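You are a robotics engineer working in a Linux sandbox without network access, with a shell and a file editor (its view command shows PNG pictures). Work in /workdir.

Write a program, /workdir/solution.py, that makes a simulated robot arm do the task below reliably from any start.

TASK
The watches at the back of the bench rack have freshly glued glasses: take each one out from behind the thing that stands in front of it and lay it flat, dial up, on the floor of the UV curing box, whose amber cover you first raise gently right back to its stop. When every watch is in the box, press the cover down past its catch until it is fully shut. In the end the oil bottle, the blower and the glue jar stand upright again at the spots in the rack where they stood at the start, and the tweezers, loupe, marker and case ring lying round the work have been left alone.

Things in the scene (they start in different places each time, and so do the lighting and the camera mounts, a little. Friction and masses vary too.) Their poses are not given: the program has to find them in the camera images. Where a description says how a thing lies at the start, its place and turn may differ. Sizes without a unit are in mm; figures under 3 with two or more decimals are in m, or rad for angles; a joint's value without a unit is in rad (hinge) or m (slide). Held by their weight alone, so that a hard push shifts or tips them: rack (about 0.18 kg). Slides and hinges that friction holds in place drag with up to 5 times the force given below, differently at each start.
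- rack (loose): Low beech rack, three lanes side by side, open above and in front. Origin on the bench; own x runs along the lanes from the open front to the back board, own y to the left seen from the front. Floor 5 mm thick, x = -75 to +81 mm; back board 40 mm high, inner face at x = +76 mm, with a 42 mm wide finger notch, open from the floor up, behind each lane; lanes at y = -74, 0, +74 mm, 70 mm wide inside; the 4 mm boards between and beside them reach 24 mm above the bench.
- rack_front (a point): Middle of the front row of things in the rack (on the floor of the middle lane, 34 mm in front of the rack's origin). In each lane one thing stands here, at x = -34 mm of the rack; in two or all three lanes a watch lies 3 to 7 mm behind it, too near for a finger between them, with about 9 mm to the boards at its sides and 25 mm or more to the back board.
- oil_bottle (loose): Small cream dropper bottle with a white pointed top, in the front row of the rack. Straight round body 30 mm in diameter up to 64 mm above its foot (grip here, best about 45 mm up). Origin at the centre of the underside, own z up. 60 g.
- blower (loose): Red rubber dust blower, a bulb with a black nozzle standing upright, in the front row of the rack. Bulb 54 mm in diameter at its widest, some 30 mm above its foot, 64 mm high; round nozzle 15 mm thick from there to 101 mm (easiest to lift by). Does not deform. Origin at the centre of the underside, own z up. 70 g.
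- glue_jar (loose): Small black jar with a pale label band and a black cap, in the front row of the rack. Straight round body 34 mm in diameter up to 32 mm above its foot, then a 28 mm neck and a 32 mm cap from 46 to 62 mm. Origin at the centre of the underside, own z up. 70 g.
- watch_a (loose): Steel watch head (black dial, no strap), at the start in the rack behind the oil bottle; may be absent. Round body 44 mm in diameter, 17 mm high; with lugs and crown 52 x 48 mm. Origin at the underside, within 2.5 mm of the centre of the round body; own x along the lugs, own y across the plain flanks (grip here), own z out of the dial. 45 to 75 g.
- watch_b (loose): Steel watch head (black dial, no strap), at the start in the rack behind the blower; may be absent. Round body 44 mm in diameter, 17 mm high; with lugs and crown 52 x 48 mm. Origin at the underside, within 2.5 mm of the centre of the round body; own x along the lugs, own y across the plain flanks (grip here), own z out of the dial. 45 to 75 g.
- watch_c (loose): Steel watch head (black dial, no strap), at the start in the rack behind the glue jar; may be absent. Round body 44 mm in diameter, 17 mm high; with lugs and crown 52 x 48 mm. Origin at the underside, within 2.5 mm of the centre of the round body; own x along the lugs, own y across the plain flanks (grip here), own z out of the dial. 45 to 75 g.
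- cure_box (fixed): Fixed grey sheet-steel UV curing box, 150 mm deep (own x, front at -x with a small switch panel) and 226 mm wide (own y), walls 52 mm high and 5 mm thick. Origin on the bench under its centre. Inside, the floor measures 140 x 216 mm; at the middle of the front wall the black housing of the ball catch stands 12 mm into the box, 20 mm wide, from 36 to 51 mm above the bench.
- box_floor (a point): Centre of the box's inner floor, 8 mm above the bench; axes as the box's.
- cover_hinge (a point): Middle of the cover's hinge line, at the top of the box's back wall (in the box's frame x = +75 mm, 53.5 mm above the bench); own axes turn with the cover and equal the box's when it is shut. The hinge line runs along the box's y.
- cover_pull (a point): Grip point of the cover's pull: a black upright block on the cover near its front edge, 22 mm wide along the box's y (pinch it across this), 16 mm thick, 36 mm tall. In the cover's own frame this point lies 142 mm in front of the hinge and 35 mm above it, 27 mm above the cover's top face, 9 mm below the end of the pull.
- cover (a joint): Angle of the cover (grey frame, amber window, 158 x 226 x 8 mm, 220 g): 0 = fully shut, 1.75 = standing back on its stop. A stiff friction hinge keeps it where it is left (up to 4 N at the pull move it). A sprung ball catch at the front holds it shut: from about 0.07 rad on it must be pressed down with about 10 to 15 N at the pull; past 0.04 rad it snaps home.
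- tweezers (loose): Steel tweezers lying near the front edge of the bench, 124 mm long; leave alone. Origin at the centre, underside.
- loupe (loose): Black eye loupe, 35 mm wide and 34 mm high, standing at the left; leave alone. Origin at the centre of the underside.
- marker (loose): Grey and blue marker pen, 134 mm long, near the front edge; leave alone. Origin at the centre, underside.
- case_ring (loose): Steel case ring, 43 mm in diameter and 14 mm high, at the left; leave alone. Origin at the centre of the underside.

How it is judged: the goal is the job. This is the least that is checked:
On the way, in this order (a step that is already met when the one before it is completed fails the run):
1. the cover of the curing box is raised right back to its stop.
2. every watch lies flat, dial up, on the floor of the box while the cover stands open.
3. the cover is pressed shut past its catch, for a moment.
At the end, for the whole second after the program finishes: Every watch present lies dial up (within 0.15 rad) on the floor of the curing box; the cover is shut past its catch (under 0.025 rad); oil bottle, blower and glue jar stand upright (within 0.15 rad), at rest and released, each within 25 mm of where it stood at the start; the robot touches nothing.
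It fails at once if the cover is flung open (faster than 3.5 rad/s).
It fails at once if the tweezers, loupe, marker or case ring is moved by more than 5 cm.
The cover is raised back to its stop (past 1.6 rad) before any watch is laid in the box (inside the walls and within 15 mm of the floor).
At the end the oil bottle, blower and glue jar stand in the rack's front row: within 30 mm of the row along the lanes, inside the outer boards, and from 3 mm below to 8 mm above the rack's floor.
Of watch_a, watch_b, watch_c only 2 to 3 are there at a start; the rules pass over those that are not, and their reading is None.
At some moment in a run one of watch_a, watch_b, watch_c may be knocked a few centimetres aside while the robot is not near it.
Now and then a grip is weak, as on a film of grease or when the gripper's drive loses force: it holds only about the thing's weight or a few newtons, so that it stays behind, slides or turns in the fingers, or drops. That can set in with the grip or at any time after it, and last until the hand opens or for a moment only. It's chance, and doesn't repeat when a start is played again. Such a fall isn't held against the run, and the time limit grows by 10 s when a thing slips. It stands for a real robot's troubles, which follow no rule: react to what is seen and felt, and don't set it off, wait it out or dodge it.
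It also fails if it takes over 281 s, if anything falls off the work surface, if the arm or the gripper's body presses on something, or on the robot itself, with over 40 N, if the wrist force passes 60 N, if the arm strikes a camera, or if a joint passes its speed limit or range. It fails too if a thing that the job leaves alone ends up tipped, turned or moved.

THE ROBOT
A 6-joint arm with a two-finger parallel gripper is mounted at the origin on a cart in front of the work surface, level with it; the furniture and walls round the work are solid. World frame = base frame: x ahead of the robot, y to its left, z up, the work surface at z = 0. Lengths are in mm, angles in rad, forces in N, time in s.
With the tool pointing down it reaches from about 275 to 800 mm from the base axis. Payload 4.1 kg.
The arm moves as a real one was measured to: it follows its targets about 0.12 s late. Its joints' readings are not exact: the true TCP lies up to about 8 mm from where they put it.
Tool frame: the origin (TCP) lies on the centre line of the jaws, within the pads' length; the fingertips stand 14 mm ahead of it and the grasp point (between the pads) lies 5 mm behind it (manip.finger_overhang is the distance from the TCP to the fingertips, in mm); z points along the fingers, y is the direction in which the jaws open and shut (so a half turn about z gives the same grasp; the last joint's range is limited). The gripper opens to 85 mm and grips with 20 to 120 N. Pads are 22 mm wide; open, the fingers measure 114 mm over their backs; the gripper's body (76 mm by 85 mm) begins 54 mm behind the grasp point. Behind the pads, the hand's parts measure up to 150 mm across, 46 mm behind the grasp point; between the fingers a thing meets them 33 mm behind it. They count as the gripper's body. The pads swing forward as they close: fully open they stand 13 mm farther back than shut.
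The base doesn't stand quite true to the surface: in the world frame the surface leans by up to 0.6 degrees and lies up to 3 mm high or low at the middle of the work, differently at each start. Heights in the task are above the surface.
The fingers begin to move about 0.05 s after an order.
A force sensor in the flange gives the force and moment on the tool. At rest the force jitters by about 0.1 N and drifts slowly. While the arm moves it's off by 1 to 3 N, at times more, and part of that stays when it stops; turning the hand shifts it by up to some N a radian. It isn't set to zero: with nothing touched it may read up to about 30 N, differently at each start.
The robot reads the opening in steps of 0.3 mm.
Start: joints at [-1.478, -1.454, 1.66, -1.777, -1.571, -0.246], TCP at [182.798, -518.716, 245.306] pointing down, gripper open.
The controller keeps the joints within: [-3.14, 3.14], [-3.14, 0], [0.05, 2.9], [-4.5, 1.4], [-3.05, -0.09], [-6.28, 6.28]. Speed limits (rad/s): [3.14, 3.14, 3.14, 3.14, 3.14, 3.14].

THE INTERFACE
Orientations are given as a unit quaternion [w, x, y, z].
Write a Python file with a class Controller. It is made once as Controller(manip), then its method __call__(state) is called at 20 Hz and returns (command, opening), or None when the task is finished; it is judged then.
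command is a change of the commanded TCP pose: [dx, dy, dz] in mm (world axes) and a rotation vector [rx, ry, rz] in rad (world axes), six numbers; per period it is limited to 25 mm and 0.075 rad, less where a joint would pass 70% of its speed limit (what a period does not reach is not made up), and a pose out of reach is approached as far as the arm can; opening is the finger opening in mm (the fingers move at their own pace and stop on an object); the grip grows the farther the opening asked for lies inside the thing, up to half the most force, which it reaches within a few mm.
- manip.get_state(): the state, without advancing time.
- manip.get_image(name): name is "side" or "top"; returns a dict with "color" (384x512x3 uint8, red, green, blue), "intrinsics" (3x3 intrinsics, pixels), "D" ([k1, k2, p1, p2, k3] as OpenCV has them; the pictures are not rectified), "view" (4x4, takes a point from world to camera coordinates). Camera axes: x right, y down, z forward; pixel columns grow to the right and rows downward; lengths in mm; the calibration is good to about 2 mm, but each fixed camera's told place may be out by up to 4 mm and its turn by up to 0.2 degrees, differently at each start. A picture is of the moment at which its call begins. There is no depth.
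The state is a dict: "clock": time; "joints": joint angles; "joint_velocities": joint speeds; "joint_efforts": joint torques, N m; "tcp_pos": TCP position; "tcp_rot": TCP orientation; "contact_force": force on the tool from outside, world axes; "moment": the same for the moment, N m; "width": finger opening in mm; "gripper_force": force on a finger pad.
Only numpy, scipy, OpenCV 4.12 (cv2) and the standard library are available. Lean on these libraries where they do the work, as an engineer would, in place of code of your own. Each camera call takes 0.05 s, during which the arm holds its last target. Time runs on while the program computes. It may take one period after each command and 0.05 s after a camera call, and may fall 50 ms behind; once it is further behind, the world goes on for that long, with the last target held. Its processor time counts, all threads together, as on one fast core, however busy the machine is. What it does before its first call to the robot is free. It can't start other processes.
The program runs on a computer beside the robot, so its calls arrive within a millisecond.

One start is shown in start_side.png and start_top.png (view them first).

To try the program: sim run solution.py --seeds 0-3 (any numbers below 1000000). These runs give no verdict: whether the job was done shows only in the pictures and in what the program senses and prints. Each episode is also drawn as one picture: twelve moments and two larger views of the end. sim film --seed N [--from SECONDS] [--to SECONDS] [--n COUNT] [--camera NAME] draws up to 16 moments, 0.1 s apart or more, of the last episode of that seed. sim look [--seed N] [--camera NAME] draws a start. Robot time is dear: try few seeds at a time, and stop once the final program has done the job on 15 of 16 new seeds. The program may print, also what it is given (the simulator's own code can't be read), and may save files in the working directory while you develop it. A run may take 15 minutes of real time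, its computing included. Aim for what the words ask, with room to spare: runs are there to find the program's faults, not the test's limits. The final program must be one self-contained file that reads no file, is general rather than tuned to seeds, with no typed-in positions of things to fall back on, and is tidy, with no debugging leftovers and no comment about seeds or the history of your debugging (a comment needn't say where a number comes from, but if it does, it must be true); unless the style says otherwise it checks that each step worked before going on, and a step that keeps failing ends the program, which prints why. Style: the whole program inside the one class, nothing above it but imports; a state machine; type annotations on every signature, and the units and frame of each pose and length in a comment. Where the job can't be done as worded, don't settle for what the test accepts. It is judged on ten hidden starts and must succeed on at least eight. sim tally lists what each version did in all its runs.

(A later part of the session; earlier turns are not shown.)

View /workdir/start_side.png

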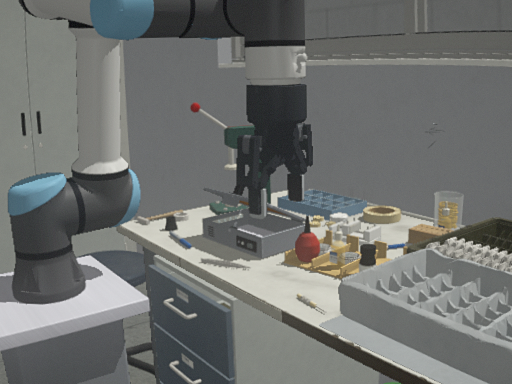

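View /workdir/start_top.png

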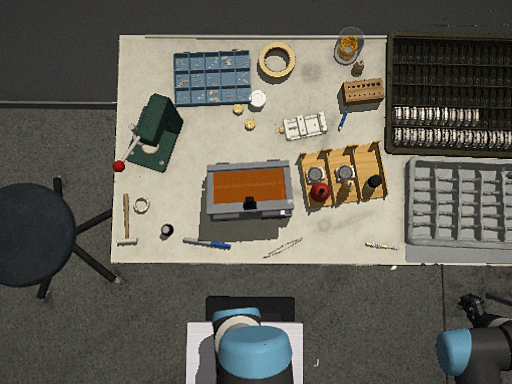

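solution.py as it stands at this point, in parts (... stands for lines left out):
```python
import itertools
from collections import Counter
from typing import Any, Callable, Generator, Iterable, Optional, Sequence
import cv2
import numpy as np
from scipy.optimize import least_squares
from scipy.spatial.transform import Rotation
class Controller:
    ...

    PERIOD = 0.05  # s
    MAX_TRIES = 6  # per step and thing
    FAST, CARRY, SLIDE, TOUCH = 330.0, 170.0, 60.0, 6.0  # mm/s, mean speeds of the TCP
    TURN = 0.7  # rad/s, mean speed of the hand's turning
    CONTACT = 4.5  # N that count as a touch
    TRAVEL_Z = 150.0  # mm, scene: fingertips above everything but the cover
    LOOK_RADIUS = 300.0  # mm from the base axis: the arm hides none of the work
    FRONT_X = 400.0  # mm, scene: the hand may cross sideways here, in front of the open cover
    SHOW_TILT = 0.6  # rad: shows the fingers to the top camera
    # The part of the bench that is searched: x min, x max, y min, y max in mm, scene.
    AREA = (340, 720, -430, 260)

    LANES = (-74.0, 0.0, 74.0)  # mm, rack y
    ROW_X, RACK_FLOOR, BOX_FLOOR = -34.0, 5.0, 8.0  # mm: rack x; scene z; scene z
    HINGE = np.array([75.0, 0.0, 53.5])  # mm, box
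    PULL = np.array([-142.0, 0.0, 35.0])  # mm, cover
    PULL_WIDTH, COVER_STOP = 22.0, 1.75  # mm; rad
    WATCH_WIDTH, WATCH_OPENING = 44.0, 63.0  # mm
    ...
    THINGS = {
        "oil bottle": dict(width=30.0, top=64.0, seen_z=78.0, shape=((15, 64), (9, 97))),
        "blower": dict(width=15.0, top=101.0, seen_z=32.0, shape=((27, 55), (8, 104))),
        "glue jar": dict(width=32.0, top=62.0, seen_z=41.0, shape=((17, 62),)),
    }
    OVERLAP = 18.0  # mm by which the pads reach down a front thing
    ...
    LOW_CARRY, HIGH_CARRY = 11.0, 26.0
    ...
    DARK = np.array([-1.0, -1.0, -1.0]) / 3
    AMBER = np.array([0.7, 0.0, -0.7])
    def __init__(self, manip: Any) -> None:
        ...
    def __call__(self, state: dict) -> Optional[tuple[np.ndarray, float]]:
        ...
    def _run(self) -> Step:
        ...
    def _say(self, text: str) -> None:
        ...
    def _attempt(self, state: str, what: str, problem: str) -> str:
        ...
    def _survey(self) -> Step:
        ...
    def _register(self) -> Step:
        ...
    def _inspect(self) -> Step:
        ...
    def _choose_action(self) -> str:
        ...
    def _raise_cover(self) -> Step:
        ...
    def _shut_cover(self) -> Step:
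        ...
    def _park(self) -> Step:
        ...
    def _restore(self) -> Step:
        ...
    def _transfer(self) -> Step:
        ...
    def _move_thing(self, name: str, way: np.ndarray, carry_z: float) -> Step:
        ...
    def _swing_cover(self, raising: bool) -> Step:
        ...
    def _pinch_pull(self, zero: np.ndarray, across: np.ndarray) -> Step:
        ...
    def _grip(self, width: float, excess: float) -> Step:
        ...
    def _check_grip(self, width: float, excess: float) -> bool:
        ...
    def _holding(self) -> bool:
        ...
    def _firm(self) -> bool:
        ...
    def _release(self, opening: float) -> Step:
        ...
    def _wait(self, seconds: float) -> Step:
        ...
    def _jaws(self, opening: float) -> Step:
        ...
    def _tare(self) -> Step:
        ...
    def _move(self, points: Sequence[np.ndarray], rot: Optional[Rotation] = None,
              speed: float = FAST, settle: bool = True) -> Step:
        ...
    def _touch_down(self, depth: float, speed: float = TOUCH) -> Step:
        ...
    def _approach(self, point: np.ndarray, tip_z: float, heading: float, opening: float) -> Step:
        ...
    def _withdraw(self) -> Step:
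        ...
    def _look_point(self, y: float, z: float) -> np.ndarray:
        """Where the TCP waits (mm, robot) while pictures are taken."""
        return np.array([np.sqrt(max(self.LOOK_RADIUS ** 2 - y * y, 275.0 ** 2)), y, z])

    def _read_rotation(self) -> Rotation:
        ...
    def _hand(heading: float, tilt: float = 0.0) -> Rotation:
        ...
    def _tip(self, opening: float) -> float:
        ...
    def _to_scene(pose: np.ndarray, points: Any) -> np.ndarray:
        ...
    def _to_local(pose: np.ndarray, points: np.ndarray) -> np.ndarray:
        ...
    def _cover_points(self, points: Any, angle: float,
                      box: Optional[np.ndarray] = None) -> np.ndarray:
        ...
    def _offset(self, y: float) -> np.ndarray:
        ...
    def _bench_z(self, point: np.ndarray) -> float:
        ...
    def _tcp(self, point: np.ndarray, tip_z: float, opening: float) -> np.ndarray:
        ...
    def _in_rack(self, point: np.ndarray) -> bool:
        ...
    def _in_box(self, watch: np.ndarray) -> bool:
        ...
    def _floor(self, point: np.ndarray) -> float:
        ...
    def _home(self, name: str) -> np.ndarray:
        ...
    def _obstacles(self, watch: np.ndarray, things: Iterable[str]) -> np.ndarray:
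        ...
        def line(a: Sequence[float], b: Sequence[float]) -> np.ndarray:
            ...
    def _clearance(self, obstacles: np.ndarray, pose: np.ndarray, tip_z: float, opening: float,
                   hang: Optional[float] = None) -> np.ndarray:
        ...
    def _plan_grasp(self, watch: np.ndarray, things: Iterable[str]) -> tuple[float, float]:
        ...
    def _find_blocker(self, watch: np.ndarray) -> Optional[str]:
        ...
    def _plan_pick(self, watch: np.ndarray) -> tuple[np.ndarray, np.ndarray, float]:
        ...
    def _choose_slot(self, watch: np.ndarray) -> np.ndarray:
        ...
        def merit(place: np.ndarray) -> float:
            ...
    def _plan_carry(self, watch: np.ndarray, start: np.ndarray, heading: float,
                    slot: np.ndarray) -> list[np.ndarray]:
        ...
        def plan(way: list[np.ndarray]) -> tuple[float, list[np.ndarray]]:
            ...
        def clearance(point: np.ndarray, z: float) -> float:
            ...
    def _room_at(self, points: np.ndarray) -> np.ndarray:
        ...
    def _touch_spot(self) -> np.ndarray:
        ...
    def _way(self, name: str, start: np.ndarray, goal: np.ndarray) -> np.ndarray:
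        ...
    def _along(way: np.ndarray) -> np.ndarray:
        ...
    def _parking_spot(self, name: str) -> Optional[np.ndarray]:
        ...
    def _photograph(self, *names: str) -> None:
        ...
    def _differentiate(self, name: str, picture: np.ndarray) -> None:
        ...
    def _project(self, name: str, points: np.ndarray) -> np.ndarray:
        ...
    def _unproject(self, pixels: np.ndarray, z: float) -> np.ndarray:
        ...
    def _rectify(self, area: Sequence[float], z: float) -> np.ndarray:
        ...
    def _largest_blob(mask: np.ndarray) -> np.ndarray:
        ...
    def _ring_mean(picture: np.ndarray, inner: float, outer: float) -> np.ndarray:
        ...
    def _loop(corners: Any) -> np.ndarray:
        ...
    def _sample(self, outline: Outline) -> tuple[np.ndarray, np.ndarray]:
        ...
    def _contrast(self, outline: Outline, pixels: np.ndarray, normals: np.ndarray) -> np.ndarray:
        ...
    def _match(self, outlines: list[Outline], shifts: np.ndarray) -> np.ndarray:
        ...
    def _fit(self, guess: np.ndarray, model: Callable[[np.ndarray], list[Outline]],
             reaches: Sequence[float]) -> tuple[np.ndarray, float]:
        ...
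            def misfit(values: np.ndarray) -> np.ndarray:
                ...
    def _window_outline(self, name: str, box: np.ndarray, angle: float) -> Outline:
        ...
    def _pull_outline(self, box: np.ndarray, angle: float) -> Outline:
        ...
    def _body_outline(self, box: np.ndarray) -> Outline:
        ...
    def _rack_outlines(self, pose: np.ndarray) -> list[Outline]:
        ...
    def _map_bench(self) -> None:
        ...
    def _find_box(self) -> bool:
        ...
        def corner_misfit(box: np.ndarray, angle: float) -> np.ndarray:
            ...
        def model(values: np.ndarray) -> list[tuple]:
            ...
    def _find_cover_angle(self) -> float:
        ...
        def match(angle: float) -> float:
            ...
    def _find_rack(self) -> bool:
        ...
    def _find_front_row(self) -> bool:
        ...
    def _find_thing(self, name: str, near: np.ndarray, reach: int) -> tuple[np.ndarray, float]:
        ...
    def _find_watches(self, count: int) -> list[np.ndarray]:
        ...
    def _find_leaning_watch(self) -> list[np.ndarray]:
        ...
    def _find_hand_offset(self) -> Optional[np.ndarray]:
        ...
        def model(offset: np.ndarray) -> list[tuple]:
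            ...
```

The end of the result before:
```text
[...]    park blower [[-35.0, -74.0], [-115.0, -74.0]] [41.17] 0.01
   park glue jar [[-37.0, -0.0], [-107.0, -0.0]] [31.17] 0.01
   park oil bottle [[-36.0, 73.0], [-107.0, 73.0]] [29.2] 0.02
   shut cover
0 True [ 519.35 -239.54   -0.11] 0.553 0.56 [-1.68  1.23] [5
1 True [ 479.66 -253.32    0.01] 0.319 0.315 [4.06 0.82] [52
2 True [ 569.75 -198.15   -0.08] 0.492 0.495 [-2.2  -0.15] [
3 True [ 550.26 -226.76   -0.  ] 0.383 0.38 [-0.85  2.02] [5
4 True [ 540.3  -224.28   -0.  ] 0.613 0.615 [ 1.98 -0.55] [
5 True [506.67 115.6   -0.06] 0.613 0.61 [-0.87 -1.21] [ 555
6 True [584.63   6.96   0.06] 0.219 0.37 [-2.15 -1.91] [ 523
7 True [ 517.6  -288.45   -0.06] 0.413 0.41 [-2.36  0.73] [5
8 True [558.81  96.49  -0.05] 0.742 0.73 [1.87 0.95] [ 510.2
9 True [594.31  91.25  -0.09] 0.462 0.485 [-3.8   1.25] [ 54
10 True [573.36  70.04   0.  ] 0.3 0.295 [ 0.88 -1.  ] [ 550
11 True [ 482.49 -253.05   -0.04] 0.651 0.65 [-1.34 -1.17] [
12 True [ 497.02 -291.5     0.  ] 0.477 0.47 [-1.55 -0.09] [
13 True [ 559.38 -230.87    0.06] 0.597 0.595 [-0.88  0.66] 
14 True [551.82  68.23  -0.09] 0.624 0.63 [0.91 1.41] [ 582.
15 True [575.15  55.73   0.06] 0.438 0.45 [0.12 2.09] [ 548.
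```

```bash
cd /workdir; sed -i 's/LOOK_RADIUS = 300.0/LOOK_RADIUS = 280.0/; s/y \* y, 275.0 \*\* 2/y * y, 260.0 ** 2/' solution.py; sim run solution.py --seeds 100-115 > final1.txt; grep -v -e 's  park: [a-z ]*$' -e 's  restore: [a-z ]*$' -e 'transfer: watch .$' -e 'cover: cover$' -e drawn -e printed final1.txt | sed 's/(forces smoothed.*limit)//'
```

```text
seed 100: ran (190.6 s, 0.95 s of it while the program computed)
  peaks : {'wrist_N': 31.77, 'joint_speed': 0.47}
       2.6 s  3 watches, cover at 0.39 rad
      28.2 s  cover seen at 1.755 rad
     189.0 s  cover seen at -0.015 rad
     189.0 s  done: the watches are in the shut box and the front row is back in place
seed 101: ran (198.72 s, 0.82 s of it while the program computed)
  peaks : {'wrist_N': 33.87, 'joint_speed': 0.52}
       2.6 s  3 watches, cover at 0.46 rad
      29.0 s  cover seen at 1.750 rad
      77.8 s  the grip is weak
      80.3 s  transfer: watch 2 (try 2)
     197.1 s  cover seen at -0.015 rad
     197.1 s  done: the watches are in the shut box and the front row is back in place
seed 102: ran (146.87 s, 0.78 s of it while the program computed)
  peaks : {'wrist_N': 34.95, 'joint_speed': 0.48}
       2.6 s  2 watches, cover at 0.57 rad
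      28.8 s  cover seen at 1.770 rad
     145.2 s  cover seen at -0.000 rad
     145.2 s  done: the watches are in the shut box and the front row is back in place
seed 103: ran (138.53 s, 0.58 s of it while the program computed)
  peaks : {'wrist_N': 36.18, 'joint_speed': 0.41}
       2.6 s  2 watches, cover at 0.68 rad
      28.1 s  cover seen at 1.765 rad
     136.9 s  cover seen at -0.010 rad
     136.9 s  done: the watches are in the shut box and the front row is back in place
seed 104: ran (138.92 s, 0.87 s of it while the program computed)
  peaks : {'wrist_N': 34.94, 'joint_speed': 0.4}
       2.6 s  2 watches, cover at 0.41 rad
      28.6 s  cover seen at 1.760 rad
     137.3 s  cover seen at -0.005 rad
     137.3 s  done: the watches are in the shut box and the front row is back in place
seed 105: ran (139.42 s, 0.92 s of it while the program computed)
  peaks : {'wrist_N': 31.02, 'joint_speed': 0.49}
       2.6 s  2 watches, cover at 0.42 rad
      28.9 s  cover seen at 1.775 rad
     137.9 s  cover seen at -0.005 rad
     137.9 s  done: the watches are in the shut box and the front row is back in place
seed 106: ran (162.53 s, 0.83 s of it while the program computed)
  peaks : {'wrist_N': 34.18, 'joint_speed': 0.49}
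       2.6 s  3 watches, cover at 0.41 rad
      28.5 s  cover seen at 1.745 rad
     161.0 s  cover seen at -0.005 rad
     161.0 s  done: the watches are in the shut box and the front row is back in place
seed 107: ran (144.35 s, 0.8 s of it while the program computed)
  peaks : {'wrist_N': 34.05, 'joint_speed': 0.48}
       2.6 s  2 watches, cover at 0.34 rad
      28.5 s  cover seen at 1.765 rad
     142.8 s  cover seen at -0.015 rad
     142.8 s  done: the watches are in the shut box and the front row is back in place
seed 108: ran (140.67 s, 0.72 s of it while the program computed)
  peaks : {'wrist_N': 37.26, 'joint_speed': 0.46}
       2.6 s  2 watches, cover at 0.34 rad
      28.7 s  cover seen at 1.755 rad
     139.1 s  cover seen at -0.015 rad
     139.1 s  done: the watches are in the shut box and the front row is back in place
seed 109: ran (183.7 s, 0.65 s of it while the program computed)
  peaks : {'wrist_N': 36.64, 'joint_speed': 0.41}
       2.6 s  3 watches, cover at 0.65 rad
      27.1 s  cover seen at 1.745 rad
     182.1 s  cover seen at -0.020 rad
     182.1 s  done: the watches are in the shut box and the front row is back in place
seed 110: ran (186.07 s, 0.97 s of it while the program computed)
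  peaks : {'wrist_N': 35.09, 'joint_speed': 0.4}
       2.6 s  3 watches, cover at 0.42 rad
      27.6 s  cover seen at 1.745 rad
     184.5 s  cover seen at -0.005 rad
     184.5 s  done: the watches are in the shut box and the front row is back in place
seed 111: ran (190.17 s, 0.88 s of it while the program computed)
  peaks : {'wrist_N': 33.84, 'joint_speed': 0.42}
       2.6 s  3 watches, cover at 0.37 rad
      27.8 s  cover seen at 1.755 rad
     188.7 s  cover seen at -0.015 rad
     188.7 s  done: the watches are in the shut box and the front row is back in place
seed 112: ran (187.92 s, 0.87 s of it while the program computed)
  peaks : {'wrist_N': 34.75, 'joint_speed': 0.44}
       2.6 s  3 watches, cover at 0.45 rad
      28.5 s  cover seen at 1.745 rad
     186.3 s  cover seen at -0.020 rad
     186.3 s  done: the watches are in the shut box and the front row is back in place
seed 113: ran (186.28 s, 0.63 s of it while the program computed)
  peaks : {'wrist_N': 31.75, 'joint_speed': 0.5}
       2.6 s  3 watches, cover at 0.44 rad
      28.0 s  cover seen at 1.760 rad
     184.8 s  cover seen at -0.005 rad
     184.8 s  done: the watches are in the shut box and the front row is back in place
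seed 114: ran (138.89 s, 0.59 s of it while the program computed)
  peaks : {'wrist_N': 37.54, 'joint_speed': 0.39}
       2.6 s  2 watches, cover at 0.29 rad
      28.4 s  cover seen at 1.745 rad
     137.4 s  cover seen at -0.015 rad
     137.4 s  done: the watches are in the shut box and the front row is back in place
seed 115: ran (155.37 s, 0.77 s of it while the program computed)
  peaks : {'wrist_N': 36.17, 'joint_speed': 0.55}
       2.6 s  2 watches, cover at 0.60 rad
      28.8 s  cover seen at 1.760 rad
      42.3 s  park: oil bottle (try 2)
     153.8 s  cover seen at -0.005 rad
     153.8 s  done: the watches are in the shut box and the front row is back in place
16 run
```

```bash
cd /workdir; sim tally; python3 - <<'E'
import re,cv2,numpy as np
F=re.findall(r'seed (\d+) drawn, picture: (\S+)',open('final1.txt').read());print(len(F))
T=[];S=[]
for s,f in F:
    im=cv2.imread(f)
    t=cv2.resize(im[800:995,140:490],None,fx=1.4,fy=1.4,interpolation=cv2.INTER_CUBIC);cv2.putText(t,s,(5,20),0,.7,(0,0,255),2);T.append(t)
    t=cv2.resize(im[865:1030,760:1080],None,fx=1.5,fy=1.5,interpolation=cv2.INTER_CUBIC);cv2.putText(t,s,(5,20),0,.7,(0,0,255),2);S.append(t)
for n,A in(('z.png',T),('z1.png',S)): cv2.imwrite(n,np.vstack([np.hstack(A[i:i+4]) for i in range(0,16,4)]))
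E
grep -A22 '^seed 115: ran' final1.txt; grep -A22 '^seed 106: ran' final1.txt | head -20; grep -n -i -e seed -e 'open(' -e pickle solution.py; head -12 solution.py
```

View /workdir/z.png

View /workdir/z1.png

```text
version 1, cap.py: 2 runs, on seeds 0-1; peak wrist force 0 N, highest fall 0 mm, largest shift of a thing to be left alone 0 mm
version 2, cap.py: 14 runs, on seeds 2-15; peak wrist force 0 N, highest fall 0 mm, largest shift of a thing to be left alone 0 mm
version 3, ex1.py: 1 runs, on seeds 3; peak wrist force 39 N, highest fall 0 mm, largest shift of a thing to be left alone 0 mm
version 4, dev.py: 1 runs, on seeds 3; peak wrist force 34 N, highest fall 0 mm, largest shift of a thing to be left alone 1 mm
version 5, dev.py: 1 runs, on seeds 3; peak wrist force 37 N, highest fall 0 mm, largest shift of a thing to be left alone 3 mm
version 6, dev.py: 4 runs, on seeds 5-8; peak wrist force 30 N, highest fall 0 mm, largest shift of a thing to be left alone 74 mm
version 7, dev.py: 8 runs, on seeds 7-14; peak wrist force 38 N, highest fall 9 mm, largest shift of a thing to be left alone 105 mm
version 8, dev.py: 9 runs, on seeds 12,16-23; peak wrist force 38 N, highest fall 0 mm, largest shift of a thing to be left alone 12 mm
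version 9, dev2.py: 6 runs, on seeds 14,16,19,21-23; peak wrist force 24 N, highest fall 47 mm, largest shift of a thing to be left alone 115 mm
version 10, solution.py as it stands: 16 runs, on seeds 100-115; peak wrist force 38 N, highest fall 0 mm, largest shift of a thing to be left alone 32 mm
16
seed 115: ran (155.37 s, 0.77 s of it while the program computed)
  peaks (forces smoothed over 0.04 s; joint_speed as a share of its limit): {'wrist_N': 36.17, 'joint_speed': 0.55}
  printed:
       2.6 s  2 watches, cover at 0.60 rad
      11.2 s  raise cover: cover
      28.8 s  cover seen at 1.760 rad
      28.8 s  park: oil bottle
      42.3 s  park: oil bottle (try 2)
      52.6 s  park: glue jar
      63.8 s  transfer: watch 1
      82.4 s  transfer: watch 2
     100.8 s  restore: glue jar
     115.0 s  restore: oil bottle
     128.8 s  shut cover: cover
     153.8 s  cover seen at -0.005 rad
     153.8 s  done: the watches are in the shut box and the front row is back in place
seed 100 drawn, picture: /workdir/pics/film_62_100.png
seed 101 drawn, picture: /workdir/pics/film_62_101.png
seed 102 drawn, picture: /workdir/pics/film_62_102.png
seed 103 drawn, picture: /workdir/pics/film_62_103.png
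seed 104 drawn, picture: /workdir/pics/film_62_104.png
seed 105 drawn, picture: /workdir/pics/film_62_105.png
seed 106 drawn, picture: /workdir/pics/film_62_106.png
seed 106: ran (162.53 s, 0.83 s of it while the program computed)
  peaks (forces smoothed over 0.04 s; joint_speed as a share of its limit): {'wrist_N': 34.18, 'joint_speed': 0.49}
  printed:
       2.6 s  3 watches, cover at 0.41 rad
      11.7 s  raise cover: cover
      28.5 s  cover seen at 1.745 rad
      28.5 s  park: blower
      44.0 s  transfer: watch 1
      61.2 s  transfer: watch 2
      82.7 s  park: glue jar
      94.4 s  transfer: watch 3
     111.8 s  restore: glue jar
     125.7 s  restore: blower
     138.9 s  shut cover: cover
     161.0 s  cover seen at -0.005 rad
     161.0 s  done: the watches are in the shut box and the front row is back in place
seed 107: ran (144.35 s, 0.8 s of it while the program computed)
  peaks (forces smoothed over 0.04 s; joint_speed as a share of its limit): {'wrist_N': 34.05, 'joint_speed': 0.48}
  printed:
       2.6 s  2 watches, cover at 0.34 rad
import itertools
from collections import Counter
from typing import Any, Callable, Generator, Iterable, Optional, Sequence

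import cv2
import numpy as np
from scipy.optimize import least_squares
from scipy.spatial.transform import Rotation


class Controller:
    """Raises the cover, moves the watches from the rack into the box and shuts the cover.
```

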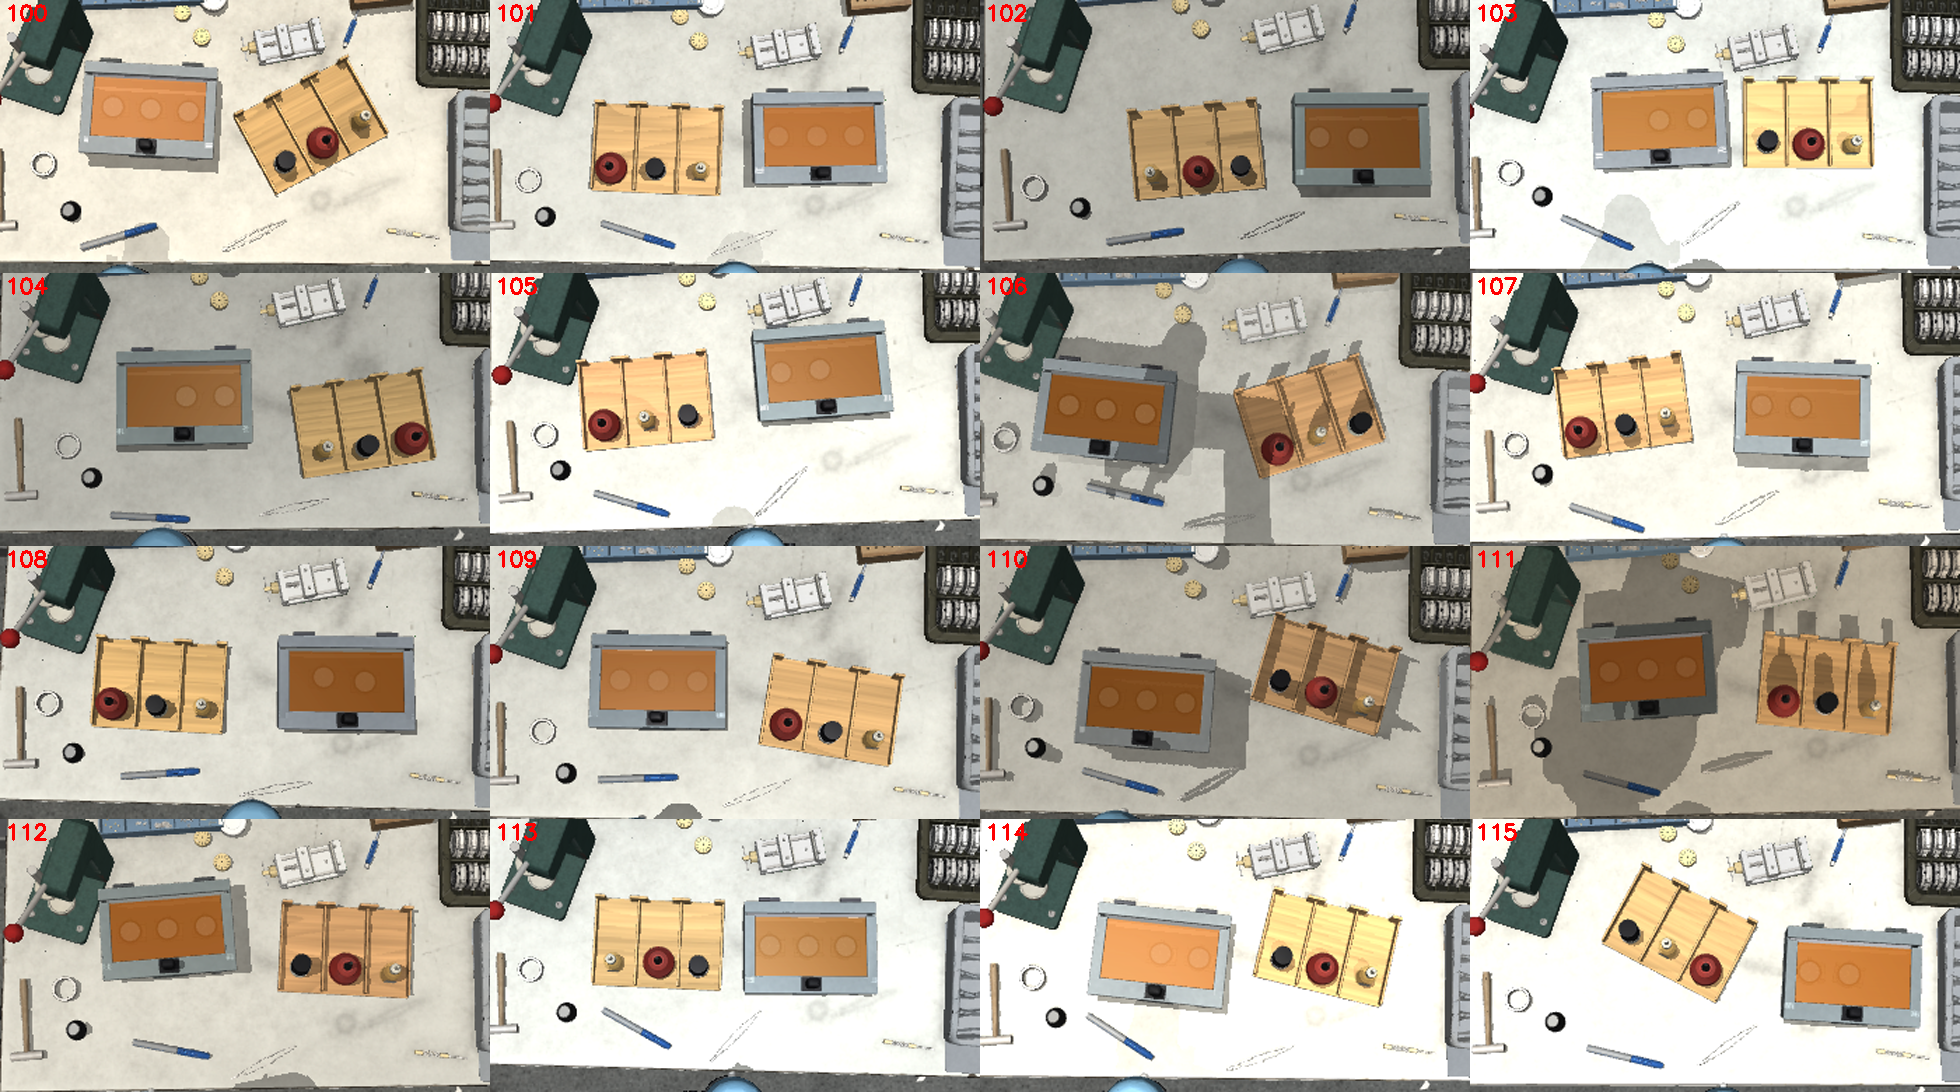

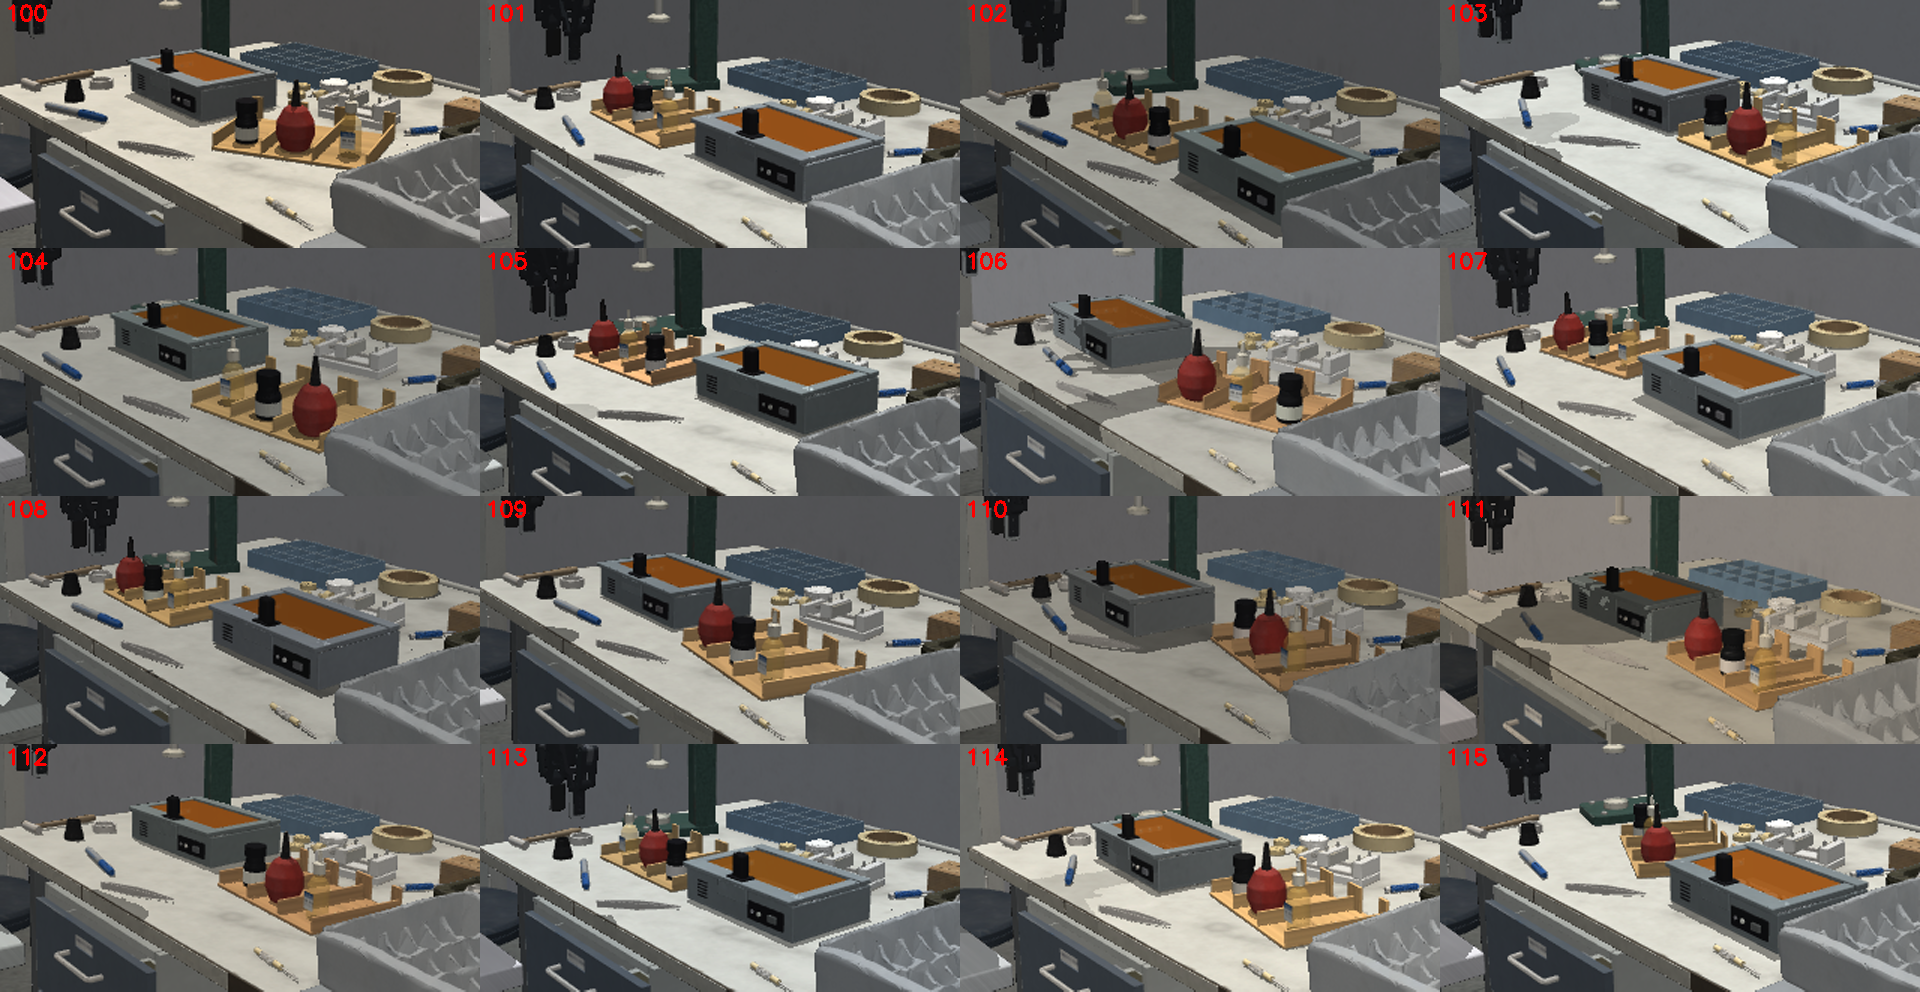

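```bash
cd /workdir; for s in $(seq 100 115); do sim film --seed $s --from 0 --to 0.1 --n 1 --camera top; done > starts.txt 2>&1; cat starts.txt | head -3; python3 -c "
import cv2,re
f=re.findall(r'picture: (\S+)',open('starts.txt').read());print(len(f),cv2.imread(f[0]).shape)"
```

```text
picture: /workdir/pics/part_1_100.png
picture: /workdir/pics/part_2_101.png
picture: /workdir/pics/part_3_102.png
16 (450, 1200, 3)
```

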